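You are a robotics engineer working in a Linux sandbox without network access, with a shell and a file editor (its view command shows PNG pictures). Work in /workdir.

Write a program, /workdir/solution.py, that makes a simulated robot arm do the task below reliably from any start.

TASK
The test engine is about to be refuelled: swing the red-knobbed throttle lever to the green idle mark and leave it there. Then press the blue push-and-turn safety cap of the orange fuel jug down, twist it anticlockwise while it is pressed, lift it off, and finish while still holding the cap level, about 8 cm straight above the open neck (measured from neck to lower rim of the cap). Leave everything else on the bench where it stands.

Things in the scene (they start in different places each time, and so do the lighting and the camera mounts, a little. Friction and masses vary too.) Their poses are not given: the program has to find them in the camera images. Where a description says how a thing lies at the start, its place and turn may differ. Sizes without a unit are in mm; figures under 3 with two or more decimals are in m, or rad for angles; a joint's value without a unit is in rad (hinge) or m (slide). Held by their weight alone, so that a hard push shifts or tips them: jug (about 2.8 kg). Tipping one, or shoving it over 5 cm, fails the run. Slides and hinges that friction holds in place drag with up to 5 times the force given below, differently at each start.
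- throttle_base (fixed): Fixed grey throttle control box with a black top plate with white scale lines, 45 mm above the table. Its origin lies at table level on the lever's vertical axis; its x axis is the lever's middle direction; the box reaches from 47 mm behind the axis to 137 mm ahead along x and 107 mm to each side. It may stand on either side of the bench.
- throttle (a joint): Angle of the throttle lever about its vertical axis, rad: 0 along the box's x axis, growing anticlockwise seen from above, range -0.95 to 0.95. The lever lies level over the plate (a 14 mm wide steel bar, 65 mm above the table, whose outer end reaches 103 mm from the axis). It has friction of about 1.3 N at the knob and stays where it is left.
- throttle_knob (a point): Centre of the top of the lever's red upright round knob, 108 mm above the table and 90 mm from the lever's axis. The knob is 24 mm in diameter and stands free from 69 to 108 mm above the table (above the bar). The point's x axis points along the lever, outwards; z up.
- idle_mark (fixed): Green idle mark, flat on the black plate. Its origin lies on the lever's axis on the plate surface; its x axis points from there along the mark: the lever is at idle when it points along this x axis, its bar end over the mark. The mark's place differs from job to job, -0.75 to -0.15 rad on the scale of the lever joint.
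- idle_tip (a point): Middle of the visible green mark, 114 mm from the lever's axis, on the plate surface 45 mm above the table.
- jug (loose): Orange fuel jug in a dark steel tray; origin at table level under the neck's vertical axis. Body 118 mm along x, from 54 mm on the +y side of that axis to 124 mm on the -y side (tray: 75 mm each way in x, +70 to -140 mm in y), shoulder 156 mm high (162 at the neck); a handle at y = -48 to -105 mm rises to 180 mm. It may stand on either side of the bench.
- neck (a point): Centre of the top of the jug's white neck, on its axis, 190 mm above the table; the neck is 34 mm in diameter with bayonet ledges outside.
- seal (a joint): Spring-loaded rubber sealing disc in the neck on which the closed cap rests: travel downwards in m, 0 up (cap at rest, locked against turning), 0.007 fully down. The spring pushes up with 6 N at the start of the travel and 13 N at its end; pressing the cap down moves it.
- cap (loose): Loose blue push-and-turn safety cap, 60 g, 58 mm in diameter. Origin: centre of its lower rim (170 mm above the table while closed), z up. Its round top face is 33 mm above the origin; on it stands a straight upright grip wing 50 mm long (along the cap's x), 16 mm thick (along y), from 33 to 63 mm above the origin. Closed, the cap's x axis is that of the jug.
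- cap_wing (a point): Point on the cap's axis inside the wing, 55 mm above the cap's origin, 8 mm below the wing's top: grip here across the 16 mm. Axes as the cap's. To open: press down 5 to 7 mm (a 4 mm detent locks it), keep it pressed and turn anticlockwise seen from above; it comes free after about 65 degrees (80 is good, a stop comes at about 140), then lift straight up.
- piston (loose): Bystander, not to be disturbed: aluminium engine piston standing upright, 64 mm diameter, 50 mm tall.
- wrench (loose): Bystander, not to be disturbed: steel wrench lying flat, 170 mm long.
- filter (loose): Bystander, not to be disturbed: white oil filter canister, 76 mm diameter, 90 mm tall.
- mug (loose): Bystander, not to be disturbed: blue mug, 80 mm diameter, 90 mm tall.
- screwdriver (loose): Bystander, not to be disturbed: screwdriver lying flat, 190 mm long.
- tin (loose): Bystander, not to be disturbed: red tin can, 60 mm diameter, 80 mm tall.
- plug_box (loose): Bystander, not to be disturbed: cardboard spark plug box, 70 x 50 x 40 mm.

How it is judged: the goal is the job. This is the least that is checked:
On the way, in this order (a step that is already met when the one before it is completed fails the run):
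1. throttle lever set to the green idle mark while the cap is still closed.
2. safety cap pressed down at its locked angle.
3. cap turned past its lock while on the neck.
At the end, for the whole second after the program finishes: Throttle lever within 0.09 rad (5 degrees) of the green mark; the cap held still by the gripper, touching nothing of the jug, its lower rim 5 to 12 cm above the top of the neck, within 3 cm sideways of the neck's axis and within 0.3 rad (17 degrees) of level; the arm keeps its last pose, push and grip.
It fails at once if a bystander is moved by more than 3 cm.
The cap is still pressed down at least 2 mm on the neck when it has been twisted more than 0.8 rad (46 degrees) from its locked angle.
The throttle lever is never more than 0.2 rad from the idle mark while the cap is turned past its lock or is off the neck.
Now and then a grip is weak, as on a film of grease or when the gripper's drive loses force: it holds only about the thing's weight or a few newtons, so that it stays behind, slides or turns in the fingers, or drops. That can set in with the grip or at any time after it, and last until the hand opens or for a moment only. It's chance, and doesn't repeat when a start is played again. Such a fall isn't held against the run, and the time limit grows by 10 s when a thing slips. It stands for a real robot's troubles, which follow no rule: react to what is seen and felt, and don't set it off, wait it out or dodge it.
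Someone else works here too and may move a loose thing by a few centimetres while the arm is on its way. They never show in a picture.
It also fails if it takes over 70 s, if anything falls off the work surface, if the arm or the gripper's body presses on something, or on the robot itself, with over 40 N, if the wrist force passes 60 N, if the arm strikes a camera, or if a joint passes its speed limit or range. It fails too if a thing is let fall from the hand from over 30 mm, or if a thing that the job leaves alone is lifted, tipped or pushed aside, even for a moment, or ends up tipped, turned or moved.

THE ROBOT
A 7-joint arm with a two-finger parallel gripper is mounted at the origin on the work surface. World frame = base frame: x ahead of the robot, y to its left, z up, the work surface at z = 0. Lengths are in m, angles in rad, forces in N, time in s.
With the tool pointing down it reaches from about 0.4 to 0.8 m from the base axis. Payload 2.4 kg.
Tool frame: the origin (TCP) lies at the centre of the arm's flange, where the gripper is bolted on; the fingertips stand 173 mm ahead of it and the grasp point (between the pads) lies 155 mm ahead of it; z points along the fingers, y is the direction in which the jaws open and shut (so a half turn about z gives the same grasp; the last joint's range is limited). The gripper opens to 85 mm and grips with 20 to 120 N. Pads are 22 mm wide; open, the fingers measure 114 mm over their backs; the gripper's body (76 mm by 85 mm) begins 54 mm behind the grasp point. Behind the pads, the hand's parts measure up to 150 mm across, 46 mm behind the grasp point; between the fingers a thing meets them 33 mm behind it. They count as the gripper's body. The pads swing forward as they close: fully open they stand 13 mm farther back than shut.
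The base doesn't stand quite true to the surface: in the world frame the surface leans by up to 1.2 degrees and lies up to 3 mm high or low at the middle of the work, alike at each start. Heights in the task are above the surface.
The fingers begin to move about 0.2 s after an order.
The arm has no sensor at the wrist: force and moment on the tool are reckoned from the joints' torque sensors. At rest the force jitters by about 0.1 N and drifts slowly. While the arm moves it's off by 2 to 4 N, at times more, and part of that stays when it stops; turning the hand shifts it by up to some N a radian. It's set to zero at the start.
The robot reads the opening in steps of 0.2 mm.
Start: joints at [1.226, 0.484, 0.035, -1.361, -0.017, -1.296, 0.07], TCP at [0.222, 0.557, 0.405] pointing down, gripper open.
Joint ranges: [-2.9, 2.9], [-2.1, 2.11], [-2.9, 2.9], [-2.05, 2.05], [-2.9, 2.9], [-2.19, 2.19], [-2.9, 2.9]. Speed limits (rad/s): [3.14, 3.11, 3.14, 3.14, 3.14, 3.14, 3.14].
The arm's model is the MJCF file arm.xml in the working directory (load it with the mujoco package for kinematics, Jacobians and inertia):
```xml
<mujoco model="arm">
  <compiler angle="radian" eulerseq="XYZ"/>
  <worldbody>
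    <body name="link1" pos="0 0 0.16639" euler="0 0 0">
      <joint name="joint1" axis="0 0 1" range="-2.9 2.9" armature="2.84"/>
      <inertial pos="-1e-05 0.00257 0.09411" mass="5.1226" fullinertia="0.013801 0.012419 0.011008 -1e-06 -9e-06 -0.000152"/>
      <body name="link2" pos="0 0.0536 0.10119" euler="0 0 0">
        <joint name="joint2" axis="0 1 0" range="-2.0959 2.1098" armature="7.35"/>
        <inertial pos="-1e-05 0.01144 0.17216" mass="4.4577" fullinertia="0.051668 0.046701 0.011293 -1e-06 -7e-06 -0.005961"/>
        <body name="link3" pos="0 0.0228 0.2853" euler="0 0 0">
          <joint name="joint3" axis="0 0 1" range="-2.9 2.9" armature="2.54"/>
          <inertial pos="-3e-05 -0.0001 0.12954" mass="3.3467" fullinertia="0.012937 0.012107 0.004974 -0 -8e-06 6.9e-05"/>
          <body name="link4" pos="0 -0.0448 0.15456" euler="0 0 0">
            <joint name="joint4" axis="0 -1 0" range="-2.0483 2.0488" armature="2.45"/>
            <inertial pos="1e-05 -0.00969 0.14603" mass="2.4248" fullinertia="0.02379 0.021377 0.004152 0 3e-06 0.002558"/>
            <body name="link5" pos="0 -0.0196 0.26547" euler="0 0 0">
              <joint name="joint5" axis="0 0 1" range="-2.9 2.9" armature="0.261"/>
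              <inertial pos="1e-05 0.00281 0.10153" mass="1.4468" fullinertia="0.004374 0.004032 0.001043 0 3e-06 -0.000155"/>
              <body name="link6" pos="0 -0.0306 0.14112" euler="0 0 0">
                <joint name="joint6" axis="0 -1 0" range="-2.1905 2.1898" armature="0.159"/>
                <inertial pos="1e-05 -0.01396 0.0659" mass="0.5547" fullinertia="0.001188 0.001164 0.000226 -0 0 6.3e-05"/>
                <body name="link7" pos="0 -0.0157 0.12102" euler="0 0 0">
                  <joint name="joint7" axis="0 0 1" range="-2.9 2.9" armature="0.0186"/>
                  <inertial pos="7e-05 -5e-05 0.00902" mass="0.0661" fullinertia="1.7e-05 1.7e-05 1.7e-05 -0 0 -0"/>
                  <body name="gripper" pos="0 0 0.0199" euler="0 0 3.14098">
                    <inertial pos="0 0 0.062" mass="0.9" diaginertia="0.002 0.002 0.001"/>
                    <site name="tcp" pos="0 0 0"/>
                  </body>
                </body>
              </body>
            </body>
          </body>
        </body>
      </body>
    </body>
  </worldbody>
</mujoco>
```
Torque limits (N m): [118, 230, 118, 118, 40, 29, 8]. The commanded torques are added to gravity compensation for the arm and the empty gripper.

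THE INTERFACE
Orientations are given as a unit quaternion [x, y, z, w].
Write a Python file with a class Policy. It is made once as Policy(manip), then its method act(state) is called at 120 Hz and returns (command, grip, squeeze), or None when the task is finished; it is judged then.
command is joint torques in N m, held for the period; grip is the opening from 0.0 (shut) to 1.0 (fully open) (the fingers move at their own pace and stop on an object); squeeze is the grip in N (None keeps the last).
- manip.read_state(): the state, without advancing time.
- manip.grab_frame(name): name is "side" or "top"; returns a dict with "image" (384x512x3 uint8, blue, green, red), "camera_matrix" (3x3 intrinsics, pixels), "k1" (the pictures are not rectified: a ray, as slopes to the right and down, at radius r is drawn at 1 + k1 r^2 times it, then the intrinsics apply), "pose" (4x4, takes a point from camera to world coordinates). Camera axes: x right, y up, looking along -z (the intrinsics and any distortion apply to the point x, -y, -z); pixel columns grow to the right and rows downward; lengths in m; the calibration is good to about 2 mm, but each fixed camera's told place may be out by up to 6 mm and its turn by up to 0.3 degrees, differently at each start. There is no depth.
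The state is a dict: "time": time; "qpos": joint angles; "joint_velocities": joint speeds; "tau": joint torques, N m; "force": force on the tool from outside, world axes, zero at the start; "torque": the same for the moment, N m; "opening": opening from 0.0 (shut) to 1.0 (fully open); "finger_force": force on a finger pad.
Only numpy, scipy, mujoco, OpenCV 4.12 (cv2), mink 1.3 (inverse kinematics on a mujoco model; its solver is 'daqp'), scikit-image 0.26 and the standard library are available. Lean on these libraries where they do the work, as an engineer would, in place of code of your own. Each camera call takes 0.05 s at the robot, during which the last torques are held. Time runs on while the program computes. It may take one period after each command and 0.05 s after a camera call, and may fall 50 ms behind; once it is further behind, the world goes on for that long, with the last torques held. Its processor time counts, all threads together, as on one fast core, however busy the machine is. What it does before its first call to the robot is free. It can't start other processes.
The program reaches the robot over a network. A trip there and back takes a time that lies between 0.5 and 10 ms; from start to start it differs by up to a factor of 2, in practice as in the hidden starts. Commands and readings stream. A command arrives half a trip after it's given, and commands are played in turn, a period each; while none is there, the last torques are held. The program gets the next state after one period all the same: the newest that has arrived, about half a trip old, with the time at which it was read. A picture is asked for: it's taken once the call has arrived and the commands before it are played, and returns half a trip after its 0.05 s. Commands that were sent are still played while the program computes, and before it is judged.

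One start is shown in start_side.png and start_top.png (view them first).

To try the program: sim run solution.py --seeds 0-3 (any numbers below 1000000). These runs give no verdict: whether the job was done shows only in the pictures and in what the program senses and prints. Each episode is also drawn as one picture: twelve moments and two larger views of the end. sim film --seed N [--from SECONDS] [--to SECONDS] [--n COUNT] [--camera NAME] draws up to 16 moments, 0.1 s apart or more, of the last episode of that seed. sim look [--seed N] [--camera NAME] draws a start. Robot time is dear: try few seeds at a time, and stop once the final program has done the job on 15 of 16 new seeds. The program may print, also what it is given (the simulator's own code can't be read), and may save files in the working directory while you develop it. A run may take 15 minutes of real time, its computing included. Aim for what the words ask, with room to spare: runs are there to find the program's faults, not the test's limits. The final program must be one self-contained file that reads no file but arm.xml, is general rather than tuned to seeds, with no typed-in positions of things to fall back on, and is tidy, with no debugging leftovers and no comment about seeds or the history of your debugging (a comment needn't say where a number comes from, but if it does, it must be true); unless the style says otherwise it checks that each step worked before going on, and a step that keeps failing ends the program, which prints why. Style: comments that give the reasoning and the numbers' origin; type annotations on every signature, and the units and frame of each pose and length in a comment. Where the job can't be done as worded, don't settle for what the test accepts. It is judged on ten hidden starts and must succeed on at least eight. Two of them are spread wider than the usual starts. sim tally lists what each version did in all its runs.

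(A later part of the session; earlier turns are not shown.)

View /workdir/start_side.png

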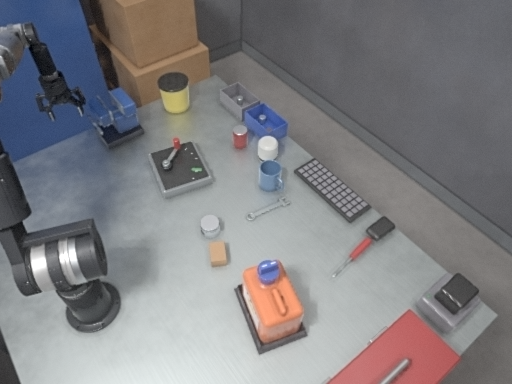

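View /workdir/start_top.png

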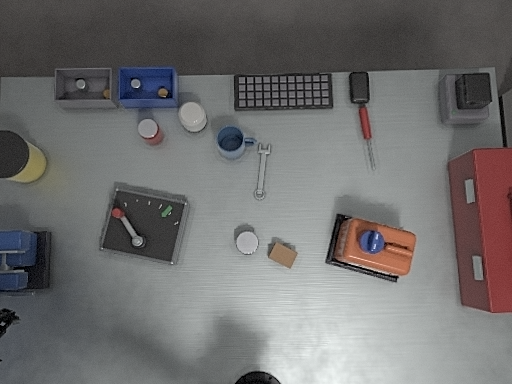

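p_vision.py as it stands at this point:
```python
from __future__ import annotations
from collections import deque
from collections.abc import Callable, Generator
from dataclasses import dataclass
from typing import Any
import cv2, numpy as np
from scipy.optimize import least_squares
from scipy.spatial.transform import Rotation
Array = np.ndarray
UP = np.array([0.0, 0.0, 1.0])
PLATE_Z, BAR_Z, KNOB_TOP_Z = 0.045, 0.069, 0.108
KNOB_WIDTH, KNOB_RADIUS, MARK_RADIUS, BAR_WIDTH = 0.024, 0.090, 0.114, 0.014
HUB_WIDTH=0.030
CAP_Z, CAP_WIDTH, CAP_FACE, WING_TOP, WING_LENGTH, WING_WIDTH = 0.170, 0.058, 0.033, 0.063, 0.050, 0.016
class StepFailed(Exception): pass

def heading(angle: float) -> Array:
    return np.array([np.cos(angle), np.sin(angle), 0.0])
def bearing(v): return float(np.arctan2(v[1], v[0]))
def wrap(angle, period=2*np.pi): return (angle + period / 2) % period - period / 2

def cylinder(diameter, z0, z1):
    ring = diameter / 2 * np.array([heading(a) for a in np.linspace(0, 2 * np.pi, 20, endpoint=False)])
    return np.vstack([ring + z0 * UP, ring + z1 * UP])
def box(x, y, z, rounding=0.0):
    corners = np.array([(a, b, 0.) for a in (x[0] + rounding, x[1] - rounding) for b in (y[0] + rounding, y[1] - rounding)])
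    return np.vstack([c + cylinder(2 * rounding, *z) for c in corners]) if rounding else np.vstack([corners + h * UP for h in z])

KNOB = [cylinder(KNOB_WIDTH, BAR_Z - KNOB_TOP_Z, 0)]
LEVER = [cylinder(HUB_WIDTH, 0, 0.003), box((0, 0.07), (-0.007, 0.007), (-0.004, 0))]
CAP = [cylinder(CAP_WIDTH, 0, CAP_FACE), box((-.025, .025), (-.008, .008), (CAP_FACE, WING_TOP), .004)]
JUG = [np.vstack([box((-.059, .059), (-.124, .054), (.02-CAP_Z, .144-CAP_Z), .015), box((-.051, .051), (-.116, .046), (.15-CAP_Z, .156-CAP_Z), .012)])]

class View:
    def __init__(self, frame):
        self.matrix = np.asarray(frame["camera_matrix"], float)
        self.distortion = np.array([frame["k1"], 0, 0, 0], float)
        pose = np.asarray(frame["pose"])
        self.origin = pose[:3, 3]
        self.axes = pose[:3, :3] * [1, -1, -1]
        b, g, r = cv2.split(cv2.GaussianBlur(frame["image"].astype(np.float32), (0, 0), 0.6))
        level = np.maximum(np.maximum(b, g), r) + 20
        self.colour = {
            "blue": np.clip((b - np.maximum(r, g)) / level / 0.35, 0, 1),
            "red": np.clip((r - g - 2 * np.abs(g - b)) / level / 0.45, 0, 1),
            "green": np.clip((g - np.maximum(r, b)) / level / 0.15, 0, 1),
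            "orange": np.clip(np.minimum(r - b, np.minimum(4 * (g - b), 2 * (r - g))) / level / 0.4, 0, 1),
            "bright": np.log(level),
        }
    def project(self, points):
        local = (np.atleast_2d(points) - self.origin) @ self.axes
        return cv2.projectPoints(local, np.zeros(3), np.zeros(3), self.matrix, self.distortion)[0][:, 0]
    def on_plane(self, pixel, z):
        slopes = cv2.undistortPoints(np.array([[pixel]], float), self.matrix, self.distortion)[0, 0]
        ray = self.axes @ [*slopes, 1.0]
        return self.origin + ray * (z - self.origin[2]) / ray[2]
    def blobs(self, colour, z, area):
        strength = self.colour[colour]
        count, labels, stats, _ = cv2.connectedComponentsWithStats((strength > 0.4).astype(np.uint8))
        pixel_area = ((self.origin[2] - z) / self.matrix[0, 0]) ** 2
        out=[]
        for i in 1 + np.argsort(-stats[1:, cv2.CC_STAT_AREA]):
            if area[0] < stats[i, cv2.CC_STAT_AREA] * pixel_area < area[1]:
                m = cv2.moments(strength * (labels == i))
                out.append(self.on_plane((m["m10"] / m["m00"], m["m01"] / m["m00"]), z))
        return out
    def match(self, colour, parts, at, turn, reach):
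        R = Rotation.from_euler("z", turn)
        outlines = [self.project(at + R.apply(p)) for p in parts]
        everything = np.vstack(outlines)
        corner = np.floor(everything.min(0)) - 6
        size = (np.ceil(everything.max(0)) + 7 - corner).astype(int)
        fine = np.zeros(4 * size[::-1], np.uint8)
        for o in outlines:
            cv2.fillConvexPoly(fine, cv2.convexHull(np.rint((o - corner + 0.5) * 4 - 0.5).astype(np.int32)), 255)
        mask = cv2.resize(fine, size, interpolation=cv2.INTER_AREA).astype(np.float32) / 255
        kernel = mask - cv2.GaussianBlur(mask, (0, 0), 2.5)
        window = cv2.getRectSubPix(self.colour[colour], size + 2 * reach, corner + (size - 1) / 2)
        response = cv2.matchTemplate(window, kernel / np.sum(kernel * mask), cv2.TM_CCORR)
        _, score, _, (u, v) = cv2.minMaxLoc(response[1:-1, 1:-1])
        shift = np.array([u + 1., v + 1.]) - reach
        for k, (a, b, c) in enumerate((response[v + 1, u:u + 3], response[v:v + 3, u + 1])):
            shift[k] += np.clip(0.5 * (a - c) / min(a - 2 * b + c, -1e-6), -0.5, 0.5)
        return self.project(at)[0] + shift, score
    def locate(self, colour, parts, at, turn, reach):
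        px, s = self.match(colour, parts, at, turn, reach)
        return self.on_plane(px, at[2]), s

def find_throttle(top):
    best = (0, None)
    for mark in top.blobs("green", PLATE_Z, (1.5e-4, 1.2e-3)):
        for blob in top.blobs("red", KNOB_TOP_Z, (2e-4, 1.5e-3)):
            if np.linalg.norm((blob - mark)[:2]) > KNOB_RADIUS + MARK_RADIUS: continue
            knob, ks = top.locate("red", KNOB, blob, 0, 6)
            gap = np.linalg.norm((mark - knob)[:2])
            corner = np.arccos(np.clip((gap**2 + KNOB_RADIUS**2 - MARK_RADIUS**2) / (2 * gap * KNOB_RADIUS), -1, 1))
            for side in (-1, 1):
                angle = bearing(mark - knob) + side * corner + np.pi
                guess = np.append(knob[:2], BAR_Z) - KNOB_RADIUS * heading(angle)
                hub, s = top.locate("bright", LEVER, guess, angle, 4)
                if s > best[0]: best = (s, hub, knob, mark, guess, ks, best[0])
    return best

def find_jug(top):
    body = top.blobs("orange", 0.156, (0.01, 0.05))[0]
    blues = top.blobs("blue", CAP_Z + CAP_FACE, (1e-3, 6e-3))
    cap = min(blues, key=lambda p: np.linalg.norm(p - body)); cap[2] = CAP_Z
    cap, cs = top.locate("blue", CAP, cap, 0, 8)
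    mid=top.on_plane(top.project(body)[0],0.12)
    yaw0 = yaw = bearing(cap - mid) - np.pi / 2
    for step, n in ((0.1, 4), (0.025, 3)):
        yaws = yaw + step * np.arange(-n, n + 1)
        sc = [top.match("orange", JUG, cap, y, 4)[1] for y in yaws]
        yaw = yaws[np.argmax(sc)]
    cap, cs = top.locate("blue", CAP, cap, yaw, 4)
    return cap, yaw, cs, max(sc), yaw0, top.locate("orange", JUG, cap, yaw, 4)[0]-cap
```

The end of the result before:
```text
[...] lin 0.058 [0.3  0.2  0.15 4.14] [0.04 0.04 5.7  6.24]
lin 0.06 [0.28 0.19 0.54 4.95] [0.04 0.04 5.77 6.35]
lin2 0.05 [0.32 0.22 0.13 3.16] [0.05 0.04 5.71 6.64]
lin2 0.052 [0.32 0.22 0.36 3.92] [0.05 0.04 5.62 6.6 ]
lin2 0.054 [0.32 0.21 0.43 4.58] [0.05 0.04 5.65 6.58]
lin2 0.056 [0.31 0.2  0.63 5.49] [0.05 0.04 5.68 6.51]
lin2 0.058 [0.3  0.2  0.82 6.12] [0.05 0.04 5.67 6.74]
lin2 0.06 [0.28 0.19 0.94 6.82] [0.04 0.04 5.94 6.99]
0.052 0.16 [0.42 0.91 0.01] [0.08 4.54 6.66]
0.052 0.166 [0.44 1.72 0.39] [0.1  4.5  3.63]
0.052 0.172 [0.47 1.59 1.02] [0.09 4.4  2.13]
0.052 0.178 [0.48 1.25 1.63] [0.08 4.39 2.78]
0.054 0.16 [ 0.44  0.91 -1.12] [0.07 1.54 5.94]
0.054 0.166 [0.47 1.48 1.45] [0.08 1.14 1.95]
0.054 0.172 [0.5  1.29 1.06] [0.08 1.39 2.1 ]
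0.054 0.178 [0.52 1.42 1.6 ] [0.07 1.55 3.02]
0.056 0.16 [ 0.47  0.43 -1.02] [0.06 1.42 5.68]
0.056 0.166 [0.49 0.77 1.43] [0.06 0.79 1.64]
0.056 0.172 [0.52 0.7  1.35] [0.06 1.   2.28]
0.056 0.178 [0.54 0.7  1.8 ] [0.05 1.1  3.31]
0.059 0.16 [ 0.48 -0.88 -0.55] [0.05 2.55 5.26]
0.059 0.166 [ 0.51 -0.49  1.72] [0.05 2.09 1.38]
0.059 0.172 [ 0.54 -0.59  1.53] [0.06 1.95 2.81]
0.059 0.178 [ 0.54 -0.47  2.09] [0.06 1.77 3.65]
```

```bash
cd /workdir; cat > exp1.py <<'E'
import numpy as np, mujoco, mink, pickle, time
from scipy.spatial.transform import Rotation as Rot
DT=1/120
class Policy:
    def __init__(s,m):
        s.model=mujoco.MjModel.from_xml_path('arm.xml'); s.model.opt.gravity[:]=0
        s.d=mujoco.MjData(s.model)
        s.cfg=mink.Configuration(s.model); s.task=mink.FrameTask('tcp','site',1,1); s.post=mink.PostureTask(s.model,[0,0,.05,0,0,0,0])
        s.post.set_target(np.zeros(7))
        s.m=m; st=m.read_state(); s.cfg.update(st['qpos']); T=s.cfg.get_transform_frame_to_world('tcp','site')
        s.p=T.translation().copy(); R=T.rotation().as_matrix(); s.yaw=np.arctan2(R[1,0],R[0,0]); print(s.p,s.yaw,R)
        s.post.set_target(st['qpos'])
        s.v=np.zeros(7); s.I=np.zeros(7); s.g=1.; s.sq=40; s.log=[]; s.gen=s.run()
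    def move(s,p,yaw,T):
        p0,y0=s.p.copy(),s.yaw;n=int(T/DT)
        for i in range(1,n+1):
            u=i/n;u=u**3*(10-15*u+6*u*u);s.p=p0+u*(np.array(p)-p0);s.yaw=y0+u*(yaw-y0);yield
    def wait(s,T):
        for i in range(int(T/DT)): yield
    def run(s):
        y=s.yaw
        yield from s.move(s.p+[0,0,.1],y,.8)
        yield from s.move([.5,.1,.5],y-1,1.8); yield from s.wait(.7)
        yield from s.move(s.p+[0,0,-.02],s.yaw,1.5); yield from s.wait(.5)
        yield from s.move(s.p+[0,.005,0],s.yaw,.4); yield from s.wait(.6)
        yield from s.move(s.p,s.yaw+1.5,1.5); yield from s.wait(.5)
        s.g=.5; yield from s.wait(.9)
        for i in range(120): s.g-=.25/120; yield
        yield from s.wait(.4)
        s.g=0; yield from s.wait(.9)
        s.g=1; yield from s.wait(1.2)
    def act(s,st):
        t0=time.process_time()
        try: next(s.gen)
        except StopIteration:
            pickle.dump(s.log,open('exp1.pkl','wb')); return None
        R=Rot.from_euler('z',s.yaw).as_matrix()@np.diag([1,-1,-1.])
        s.task.set_target(mink.SE3.from_rotation_and_translation(mink.SO3.from_matrix(R),s.p))
        v=mink.solve_ik(s.cfg,[s.task,s.post],DT,'daqp',1e-6); q=s.cfg.q.copy(); s.cfg.integrate_inplace(v,DT)
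        a=(v-s.v)/DT if s.log[2:] else 0*v; s.v=v
        w=20;e=q-st['qpos'];s.I+=e*DT
        s.d.qpos[:]=st['qpos'];s.d.qvel[:]=st['joint_velocities'];s.d.qacc[:]=a+1.6*w*(v-st['joint_velocities'])+w*w*(e+3*s.I)
        mujoco.mj_inverse(s.model,s.d);tau=s.d.qfrc_inverse.copy()
        s.log.append(dict(st,cmd=tau,qref=q,vref=v,p=s.p,g=s.g,x=s.d.site_xpos[0].copy(),cpu=time.process_time()-t0))
        return tau,s.g,s.sq
E
sim run exp1.py --seeds 0; python -c "import matplotlib; print(matplotlib.__version__)"
```

```text
seed 0: ran (14.01 s)
  peaks (forces smoothed over 0.04 s; joint_speed as a share of its limit): {'wrist_N': 0.98, 'joint_speed': 0.59}
  printed:
    [0.22180745 0.55741194 0.4036996 ] 1.1921181362753466 [[ 3.69691886e-01  9.29154111e-01 -7.39385570e-04]
     [ 9.29152245e-01 -3.69692625e-01 -1.86234150e-03]
     [-2.00374765e-03  1.49077893e-06 -9.99997992e-01]]
seed 0 drawn, picture: /workdir/pics/film_23_0.png
1 run
Traceback (most recent call last):
  File "<string>", line 1, in <module>
    import matplotlib; print(matplotlib.__version__)
    ^^^^^^^^^^^^^^^^^
ModuleNotFoundError: No module named 'matplotlib'
```

```bash
cd /workdir; cat > plot.py <<'E'
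import numpy as np,cv2
C=[(0,0,220),(0,150,0),(220,0,0),(0,160,200),(200,0,200),(200,160,0),(0,0,0)]
def plot(t,rows,fn='pics/plot.png',W=1700,H=170):
    out=[];t=np.array(t)
    for name,y in rows.items():
        y=np.array(y,float).reshape(len(t),-1);im=np.full((H,W,3),255,'u1');lo,hi=y.min(),y.max()+1e-9
        X=lambda v:70+(v-t[0])/(t[-1]-t[0])*(W-80);Y=lambda v:H-8-(v-lo)/(hi-lo)*(H-16)
        for k in range(int(np.ceil(t[0])),int(t[-1])+1): cv2.line(im,(int(X(k)),0),(int(X(k)),H),(225,)*3);cv2.putText(im,str(k),(int(X(k)),H-2),0,.35,(90,)*3)
        for v in np.linspace(lo,hi,5): cv2.line(im,(70,int(Y(v))),(W,int(Y(v))),(235,)*3);cv2.putText(im,f'{v:.4g}',(2,int(Y(v))+4),0,.4,0)
        if lo<0<hi: cv2.line(im,(70,int(Y(0))),(W,int(Y(0))),(150,)*3)
        for j in range(y.shape[1]): cv2.polylines(im,[np.c_[X(t),Y(y[:,j])].round().astype('i4')],False,C[j%7],1,cv2.LINE_AA)
        cv2.putText(im,name,(80,14),0,.5,0);im[-1]=0;out.append(im)
    cv2.imwrite(fn,np.vstack(out))
E
python - <<'E'
import pickle,numpy as np,mujoco
from plot import plot
L=pickle.load(open('exp1.pkl','rb'));G=lambda k:np.array([l[k] for l in L])
m=mujoco.MjModel.from_xml_path('arm.xml');d=mujoco.MjData(m);g=[]
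for q in G('qpos'): d.qpos[:]=q;mujoco.mj_forward(m,d);g.append(d.qfrc_bias.copy())
fr=G('cmd')+g-G('tau')
print(G('cpu').mean(),G('cpu').max(),np.unique(np.diff(G('time')).round(4),return_counts=True))
plot(G('time'),{'err mm':1e3*(G('p')-G('x')),'qerr':G('qref')-G('qpos'),'v':G('joint_velocities'),'cmd1-4':G('cmd')[:,:4],'cmd5-7':G('cmd')[:,4:],'tau-g':G('tau')-g,'force':G('force'),'torque':G('torque'),'open':np.c_[G('g'),G('opening')]*85,'ff':G('finger_force')})
E
```

View /workdir/pics/plot.png

```text
0.0008519072414698106 0.006662942999999366 (array([0.0083, 0.0084]), array([1015,  508]))
```

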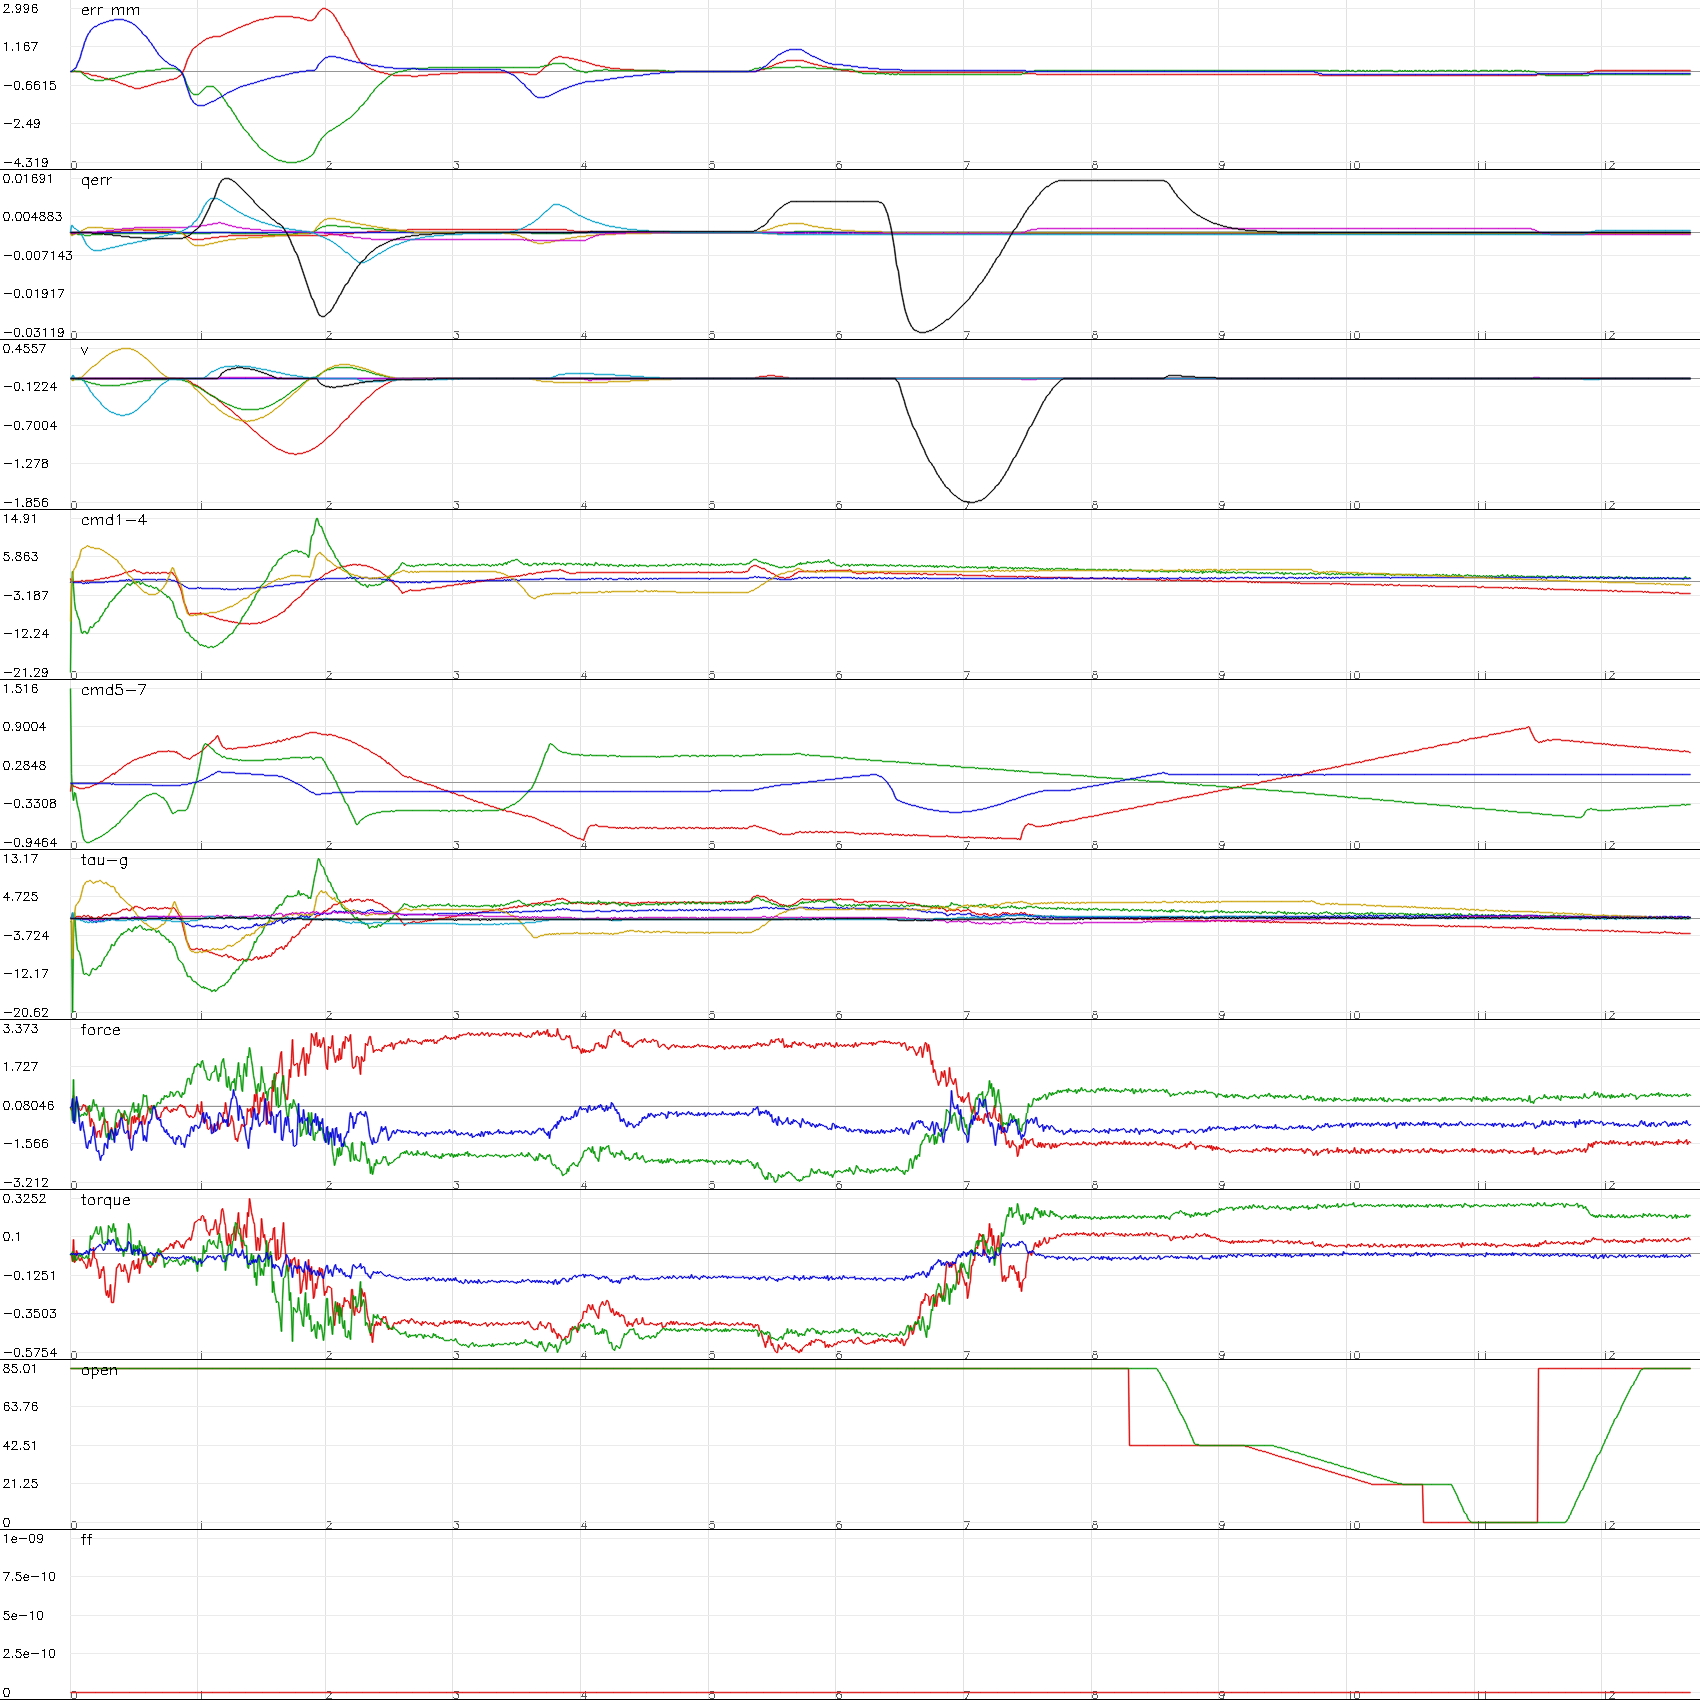

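```bash
cd /workdir; python - <<'E'
import re
v=open('p_vision.py').read()
v=v.replace('"bright": np.log(level),','"bright": np.log(level),\n            "cool": (b - r) / (cv2.GaussianBlur(b + r, (0, 0), 4) + 20),')
v=v.replace('CAP = [cylinder(CAP_WIDTH,','CAP = [cylinder(0.054,')
v=re.sub(r'JUG = .*',"JUG = [np.vstack([box((-.057, .057), (-.119, .051), (.02-CAP_Z, .148-CAP_Z), .015), box((-.049, .049), (-.111, .043), (.156-CAP_Z, .156-CAP_Z), .008)])]",v)
v=v[:v.index('def find_jug')]+'''def find_jug(top):
    body = top.blobs("orange", 0.12, (0.008, 0.05))[0]
    cap, cs = top.locate("cool", CAP, np.append(body[:2], CAP_Z), 0, 36)
    yaw0 = yaw = bearing(cap - body) - np.pi / 2
    for step, n in ((0.12, 4), (0.025, 3)):
        yaws = yaw + step * np.arange(-n, n + 1)
        sc = [top.match("orange", JUG, cap, y, 3)[1] for y in yaws]
        yaw = yaws[np.argmax(sc)]
    cap, cs = top.locate("cool", CAP, cap, yaw, 4)
    return cap, yaw, cs, max(sc), yaw0, top.locate("orange", JUG, cap, yaw, 4)[0]-cap
'''
open('p_vision.py','w').write(v)
t=open('tv.py').read().replace("'blue'","'cool'");open('tv.py','w').write(t)
E
python tv.py | cut -d'|' -f2
cat > p_ctl.py <<'E'

import mujoco, mink
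DT = 1 / 120
TIP = 0.173
STROKE = 0.085
FRICTION = np.array([1.5, 2.2, 1.0, 1.8, 0.5, 0.3, 0.09])
TORQUE_LIMIT = np.array([118, 230, 118, 118, 40, 29, 8.])

class Arm:
    def __init__(self):
        self.model = mujoco.MjModel.from_xml_path("arm.xml")
        self.model.opt.gravity[:] = 0
        self.data = mujoco.MjData(self.model)
        self.plan = mink.Configuration(self.model)
        self.task = mink.FrameTask("tcp", "site", 1.0, 1.0)
        self.posture = mink.PostureTask(self.model, [0, 0, 0.05, 0, 0, 0, 0])
        self.posture.set_target(np.zeros(7))
        self.limits = [mink.ConfigurationLimit(self.model, min_distance_from_limits=0.05),
                       mink.VelocityLimit(self.model, {f"joint{i+1}": 2.4 for i in range(7)})]
        self.speed = np.zeros(7); self.integral = np.zeros(7); self.soft = False
        self.gap = STROKE; self.squeeze = 20.0
        self.wrench = np.zeros(6); self.zero = np.zeros(6)
    def start(self, state):
        self.sense(state)
        self.plan.update(state["qpos"]); self.goal, self.goal_yaw = self.tip.copy(), self.yaw
    def sense(self, state):
        self.state = state
        self.data.qpos[:] = state["qpos"]
        mujoco.mj_kinematics(self.model, self.data)
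        axes = self.data.site("tcp").xmat.reshape(3, 3)
        self.tip = self.data.site("tcp").xpos + TIP * axes[:, 2]
        self.yaw = bearing(axes[:, 0])
        self.opening = state["opening"] * STROKE
        self.wrench += 0.35 * (np.r_[state["force"], state["torque"]] - self.wrench)
    @property
    def force(self): return (self.wrench - self.zero)[:3]
    @property
    def twist(self): return (self.wrench - self.zero)[5]
    def command(self):
        rotation = mink.SO3.from_z_radians(self.goal_yaw) @ mink.SO3.from_x_radians(np.pi)
        self.task.set_target(mink.SE3.from_rotation_and_translation(rotation, self.goal + TIP * UP))
        error = self.plan.q - self.state["qpos"]
        speed = mink.solve_ik(self.plan, [self.task, self.posture], DT, "daqp", 1e-6, limits=self.limits)
        self.plan.integrate_inplace(speed, DT)
        if not self.soft: self.integral += error * DT
        w = 20
        self.data.qvel[:] = self.state["joint_velocities"]
        self.data.qacc[:] = np.clip((speed - self.speed) / DT, -10, 10) + 1.6 * w * (speed - self.data.qvel) + w * w * (error + 3 * self.integral)
        self.speed = speed
        self.model.opt.disableflags |= mujoco.mjtDisableBit.mjDSBL_CONSTRAINT
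        mujoco.mj_inverse(self.model, self.data)
        torque = self.data.qfrc_inverse + FRICTION * np.tanh(speed / 0.01)
        return np.clip(torque, -TORQUE_LIMIT, TORQUE_LIMIT), float(np.clip(self.gap / STROKE, 0, 1)), self.squeeze
    def wait(self, T):
        for _ in range(round(T / DT)): yield
    def tare(self):
        r = []
        for _ in range(15):
            yield
            r.append(self.wrench.copy())
        self.zero = np.mean(r, 0)
    def follow(self, path, T, stop=None):
        n = max(round(T / DT), 1)
        for i in range(1, n + 1):
            u = i / n
            self.goal, self.goal_yaw = path(u**3 * (10 - 15 * u + 6 * u * u))
            yield
            if stop and stop(): return False
        return True
    def move(self, goal, yaw=None, T=1.0, stop=None):
        p, y = self.goal.copy(), self.goal_yaw
        yaw = y if yaw is None else yaw
        return (yield from self.follow(lambda s: (p + s * (goal - p), y + s * (yaw - y)), T, stop))
    def creep(self, velocity, distance, stop):
        for i in range(round(distance / np.linalg.norm(velocity) / DT)):
            self.goal = self.goal + velocity * DT
            yield
            if stop(): return True
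        return False
    def travel(self, goal, yaw):
        H = 0.275
        if self.goal[2] < H - 0.002:
            yield from self.move(np.append(self.goal[:2], H), T=0.45 + 2.5 * (H - self.goal[2]))
        a = np.array([np.hypot(*self.goal[:2]), bearing(self.goal), self.goal[2], self.goal_yaw])
        b = np.array([np.hypot(*goal[:2]), bearing(goal), max(goal[2], H), yaw])
        d = np.abs(b - a)
        T = 0.5 + max(2.5 * d[0], 1.0 * d[1], 2.5 * d[2], 0.8 * abs((b - a)[3] - (b - a)[1]))
        def path(s):
            r, t, z, y = a + s * (b - a)
            return r * heading(t) + z * UP, y
        yield from self.follow(path, T)
    def pick_yaw(self, yaw, at, lo, hi):
        return bearing(at) + wrap(yaw - bearing(at) + (lo + hi) / 2, np.pi) - (lo + hi) / 2
    def fingers(self, gap):
        self.gap = gap
        for _ in range(150):
            yield
            if abs(self.opening - gap) < 0.001: return
    def centre(self, width):
        jaw = heading(self.goal_yaw + np.pi / 2)
        yield from self.wait(0.15)
        yield from self.tare()
        self.squeeze = 20.
        rest = self.tip.copy(); wide = self.gap
        while abs(self.force @ jaw) < 0.8 and self.state["finger_force"] < 3:
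            if self.opening < width - 0.004: raise StepFailed("nothing between the fingers")
            self.gap = max(self.gap - 0.025 * DT, 0)
            yield
        off = np.sign(self.force @ jaw) * max(self.opening - width, 0) / 2
        print(f"t {self.state['time']:.2f} centre w {width} opening {self.opening:.4f} off {1e3*off:.1f} F {self.force} ff {self.state['finger_force']:.2f}")
        self.gap = width + 0.008
        yield from self.move(self.goal + jaw * (off + (self.tip - self.goal) @ jaw), T=0.35)
    def grip(self, squeeze):
        self.gap, self.squeeze, self.soft = 0.0, squeeze, True
        yield from self.wait(0.6)
        print('grip', self.opening, self.state['finger_force'], self.force, self.twist, 1e3*(self.tip-self.goal), wrap(self.yaw-self.goal_yaw))
        yield from self.move(np.append(self.tip[:2], self.goal[2]), self.goal_yaw + wrap(self.yaw - self.goal_yaw), 0.15)
        self.soft = False

class Policy:
    def __init__(self, manip):
        cv2.setNumThreads(0); np.set_printoptions(precision=4, suppress=True)
        self.manip = manip; self.arm = Arm(); self.arm.start(manip.read_state()); self.script = self.run()
        self.log = []; self.frames = []
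    def look(self, name):
        f = self.manip.grab_frame(name); self.frames.append((self.arm.state['time'], name, f)); return View(f)
    def act(self, state):
        a = self.arm
        a.sense(state)
        try: next(self.script)
        except (StopIteration, StepFailed) as e:
            print(repr(e)); import pickle
            pickle.dump((self.log, self.frames), open(f"logs/{self.id}.pkl", "wb")); print('ID', self.id); return None
        c = a.command()
        self.log.append(dict(state, cmd=c[0], tip=a.tip, goal=a.goal, yaw=a.yaw, gy=a.goal_yaw, gap=a.gap, F=a.force, tw=a.twist))
        return c
    def run(self):
        a = self.arm
        top = self.look("top"); self.id = int(abs(top.origin[0]) * 1e8) % 1000000
        _, hub, knob, mark, *_ = find_throttle(top)
        yield
        side = self.look("side")
        print('knob', knob, 'side', side.locate("red", KNOB, knob, 0, 10))
        angle, idle = bearing(knob - hub), bearing(mark - hub)
        swing = wrap(idle - angle)
        yaw = a.pick_yaw(angle, knob, swing, np.pi / 2)
        a.gap = 0.055
        yield from a.travel(knob, yaw + np.pi / 2)
        yield from a.move(knob + 0.025 * UP, T=0.9)
        yield from a.tare()
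        yield from a.move(knob - 0.024 * UP, T=0.9, stop=lambda: a.force[2] > 6)
        yield from a.centre(KNOB_WIDTH)
        a.gap = 0.052
        yield from a.wait(0.2)
        yield from a.move(a.goal, yaw, 1.3)
        yield from a.centre(KNOB_WIDTH)
        yield from a.grip(30.)
        print('knob touch-top', 1e3 * (a.tip - knob))
        pivot = a.goal - KNOB_RADIUS * heading(angle); y0 = a.goal_yaw
        yield from a.follow(lambda s: (pivot + KNOB_RADIUS * heading(angle + s * swing), y0 + s * swing), 1.8)
        yield from a.wait(0.3)
        yield from a.fingers(0.05)
        yield from a.travel(a.goal, a.goal_yaw)
        top = self.look("top")
        cap, cyaw, *r = find_jug(top)
        print('cap', cap, cyaw, r)
        yaw = a.pick_yaw(cyaw, cap, 0, np.pi / 2)
        a.gap = 0.08
        yield from a.travel(cap, yaw + np.pi / 2)
        yield from a.wait(0.1)
        top = self.look("top")
        k2, s = top.locate("red", KNOB, hub + KNOB_RADIUS * heading(idle) + (KNOB_TOP_Z - BAR_Z) * UP, 0, 12)
        print('lever err', wrap(bearing(k2 - hub) - idle), s, 'cap top', top.locate("cool", CAP, cap, cyaw, 10))
        yield
        side = self.look("side")
        print('cap side', side.locate("cool", CAP, cap, cyaw, 15))
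        yield from a.tare()
        yield from a.move(cap + 0.041 * UP, T=1.1, stop=lambda: a.force[2] > 5)
        yield from a.centre(WING_LENGTH)
        a.gap = 0.07
        yield from a.wait(0.2)
        yield from a.move(a.goal, yaw, 1.3)
        yield from a.fingers(0.042)
        yield from a.centre(WING_WIDTH)
        yield from a.tare()
        hit = yield from a.creep(-0.015 * UP, 0.025, lambda: a.force[2] > 3)
        print('face', hit, 1e3 * (a.tip - cap - CAP_FACE * UP))
        face = a.tip[2]
        yield from a.move(np.append(a.goal[:2], face + 0.001), T=0.25)
        yield from a.grip(60.)
        z0 = a.tip[2]
        hit = yield from a.creep(-0.012 * UP, 0.016, lambda: a.force[2] > 17)
        print('press', hit, 1e3 * (a.tip[2] - z0), a.force)
        yield from a.move(np.append(a.goal[:2], a.tip[2] + 0.0005), T=0.3)
        yield from a.move(a.goal, a.goal_yaw + np.radians(85), 1.8, stop=lambda: abs(a.twist) > 1.2)
        yield from a.wait(0.2)
        ok = yield from a.move(np.append(a.goal[:2], z0 + 0.025), T=1.3, stop=lambda: a.force[2] < -8)
        print('lift', ok, a.force)
        if not ok: return
        yield from a.move(np.append(a.goal[:2], z0 + 0.1), T=1.2)
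        yield from a.wait(0.3)
        side = self.look("side")
        print('held', a.tip - (CAP_FACE + .001) * UP, side.locate("cool", CAP, a.tip - (CAP_FACE + .001) * UP, a.yaw, 10), a.opening)
        yield
E
cat p_vision.py p_ctl.py > proto.py; mkdir -p logs
cat > r.sh <<'E'
#!/bin/bash
sim run $1 --seeds $2 | tee log.txt
python - <<'P'
import re,os
t=open('log.txt').read()
for b in re.split(r'(?m)^(?=seed \d+: )',t):
    s=re.match(r'seed (\d+)',b);i=re.search(r'ID (\d+)',b)
    if s and i: os.rename(f'logs/{i[1]}.pkl',f'logs/s{s[1]}.pkl')
P
E
cat > pl.py <<'E'
import pickle,sys,numpy as np
from plot import plot
L=pickle.load(open(f'logs/s{sys.argv[1]}.pkl','rb'))[0]
if len(sys.argv)>2: L=[l for l in L if float(sys.argv[2])<=l['time']<=float(sys.argv[3])]
G=lambda k:np.array([l[k] for l in L])
plot(G('time'),{'z':1e3*np.c_[G('goal')[:,2],G('tip')[:,2]],'err mm':1e3*(G('goal')-G('tip')),'yaw':G('gy'),'yawerr':(G('gy')-G('yaw')+np.pi)%(2*np.pi)-np.pi,'F':G('F'),'tw':G('tw'),'open':np.c_[G('gap')*1e3,G('opening')*85],'ff':G('finger_force')})
E
chmod +x r.sh; ./r.sh proto.py 0-1; python pl.py 0
```

View /workdir/pics/plot.png

```text
 cap 0.33/0.22 jug 0.58 yaw -0.35 -0.47 [1.1 1.3] side-top [-6.7  1.9] [-7.8  0.6] [45.9 14.8 40.5]
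 cap 0.30/0.21 jug 0.50 yaw 0.33 0.26 [0.7 0. ] side-top [  2. -11.] [  4.6 -11.8] [29.4 10.1 37.6]
 cap 0.33/0.20 jug 0.49 yaw -0.29 -0.41 [0.7 0.4] side-top [1.4 9.7] [0.6 7.3] [20.1 12.9 35.9]
 cap 0.29/0.16 jug 0.53 yaw 0.08 0.06 [ 1.7 -3.9] side-top [0.7 3.5] [1.1 0.3] [17.7  9.7 33.4]
 cap 0.30/0.19 jug 0.57 yaw -0.30 -0.44 [-2.1  1.2] side-top [-4.   2.8] [-0.1  0.3] [15.9  9.4 34.7]
 cap 0.33/0.18 jug 0.59 yaw -0.16 -0.20 [-0.1 -0.3] side-top [0.9 3.6] [0.4 8.2] [17.3 13.5 34.7]
 cap 0.28/0.20 jug 0.57 yaw -0.07 -0.19 [-2.  -0.1] side-top [8.3 3.8] [4.3 7.2] [23.3 13.3 33.9]
 cap 0.34/0.21 jug 0.46 yaw -0.19 -0.19 [ 0.7 -3.3] side-top [-0.8  9.4] [0.2 8.5] [18.1 11.8 34.8]
 cap 0.03/0.00 jug 0.03 yaw -0.60 -0.12 [-8.1 -8. ] side-top [-4. -8.] [41.1  6.2] [22.3  8.9 38.1]
 cap 0.28/0.15 jug 0.51 yaw -0.21 -0.28 [ 0. -2.] side-top [-12.2   5.2] [-14.6   7.5] [16.5 13.9 35.7]
 cap 0.34/0.16 jug 0.56 yaw -0.23 -0.40 [-2.3  1.3] side-top [-3.4 11.7] [-0.4 11.1] [27.6 13.2 34.6]
 cap 0.38/0.21 jug 0.54 yaw -0.32 -0.42 [0.6 2.2] side-top [7.7 5.2] [8.9 4.2] [17.1  8.2 31.8]
 cap 0.31/0.25 jug 0.49 yaw -0.22 -0.20 [-0.1 -2.3] side-top [-7.1  3. ] [-8.2  5. ] [23.6 12.  34.8]
 cap 0.17/0.16 jug 0.46 yaw -0.17 -0.17 [0.3 0.6] side-top [-7.5  1. ] [-7.6  0.3] [15.8  8.4 33.5]
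 cap 0.36/0.23 jug 0.59 yaw -0.06 -0.06 [1.9 4.1] side-top [ 2.9 -8.5] [ 0.  -4.2] [22.8  9.9 34.8]
 cap 0.26/0.23 jug 0.51 yaw -0.30 -0.39 [ 0.2 -0.1] side-top [-2.4 -4. ] [-4.4 -2.2] [16.6 13.4 34.3]
 cap 0.32/0.24 jug 0.58 yaw 0.02 -0.00 [-0.4  2.8] side-top [3.  3.6] [5.6 2.7] [28.4 12.9 32.1]
 cap 0.30/0.21 jug 0.49 yaw -0.10 -0.24 [-0.8  2.2] side-top [ 4.6 -4.3] [ 6.1 -4.4] [19.2 12.5 34.7]
 cap 0.36/0.31 jug 0.51 yaw -0.28 -0.28 [ 0.4 -1.9] side-top [-2.1  7.8] [ 2.6 14.7] [15.4  8.7 36.2]
 cap 0.28/0.26 jug 0.40 yaw -0.32 -0.29 [1.3 2.3] side-top [-2.1 -3.5] [1.7 1.4] [19.7  8.6 28.8]
[33.1  1.   2.3] 7.955957020686889 [ 39.5 -33.1] [92.  42.5]
seed 0: stopped at 0.14 s: joint 3 passed its speed limit (0.14 s)
  peaks (forces smoothed over 0.04 s; joint_speed as a share of its limit): {'wrist_N': 7.21, 'joint_speed': 1.12}
  printed:
    knob [0.4832 0.3481 0.108 ] side (array([0.4763, 0.3504, 0.108 ]), 0.5489345192909241)
seed 1: stopped at 0.14 s: joint 3 passed its speed limit (0.14 s)
  peaks (forces smoothed over 0.04 s; joint_speed as a share of its limit): {'wrist_N': 7.21, 'joint_speed': 1.12}
  printed:
    knob [ 0.6   -0.1    0.108] side (array([ 0.6021, -0.1114,  0.108 ]), 0.5889602303504944)
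2 run
Traceback (most recent call last):
  File "/workdir/pl.py", line 3, in <module>
    L=pickle.load(open(f'logs/s{sys.argv[1]}.pkl','rb'))[0]
                  ~~~~^^^^^^^^^^^^^^^^^^^^^^^^^^^^^^^^^
FileNotFoundError: [Errno 2] No such file or directory: 'logs/s0.pkl'
```

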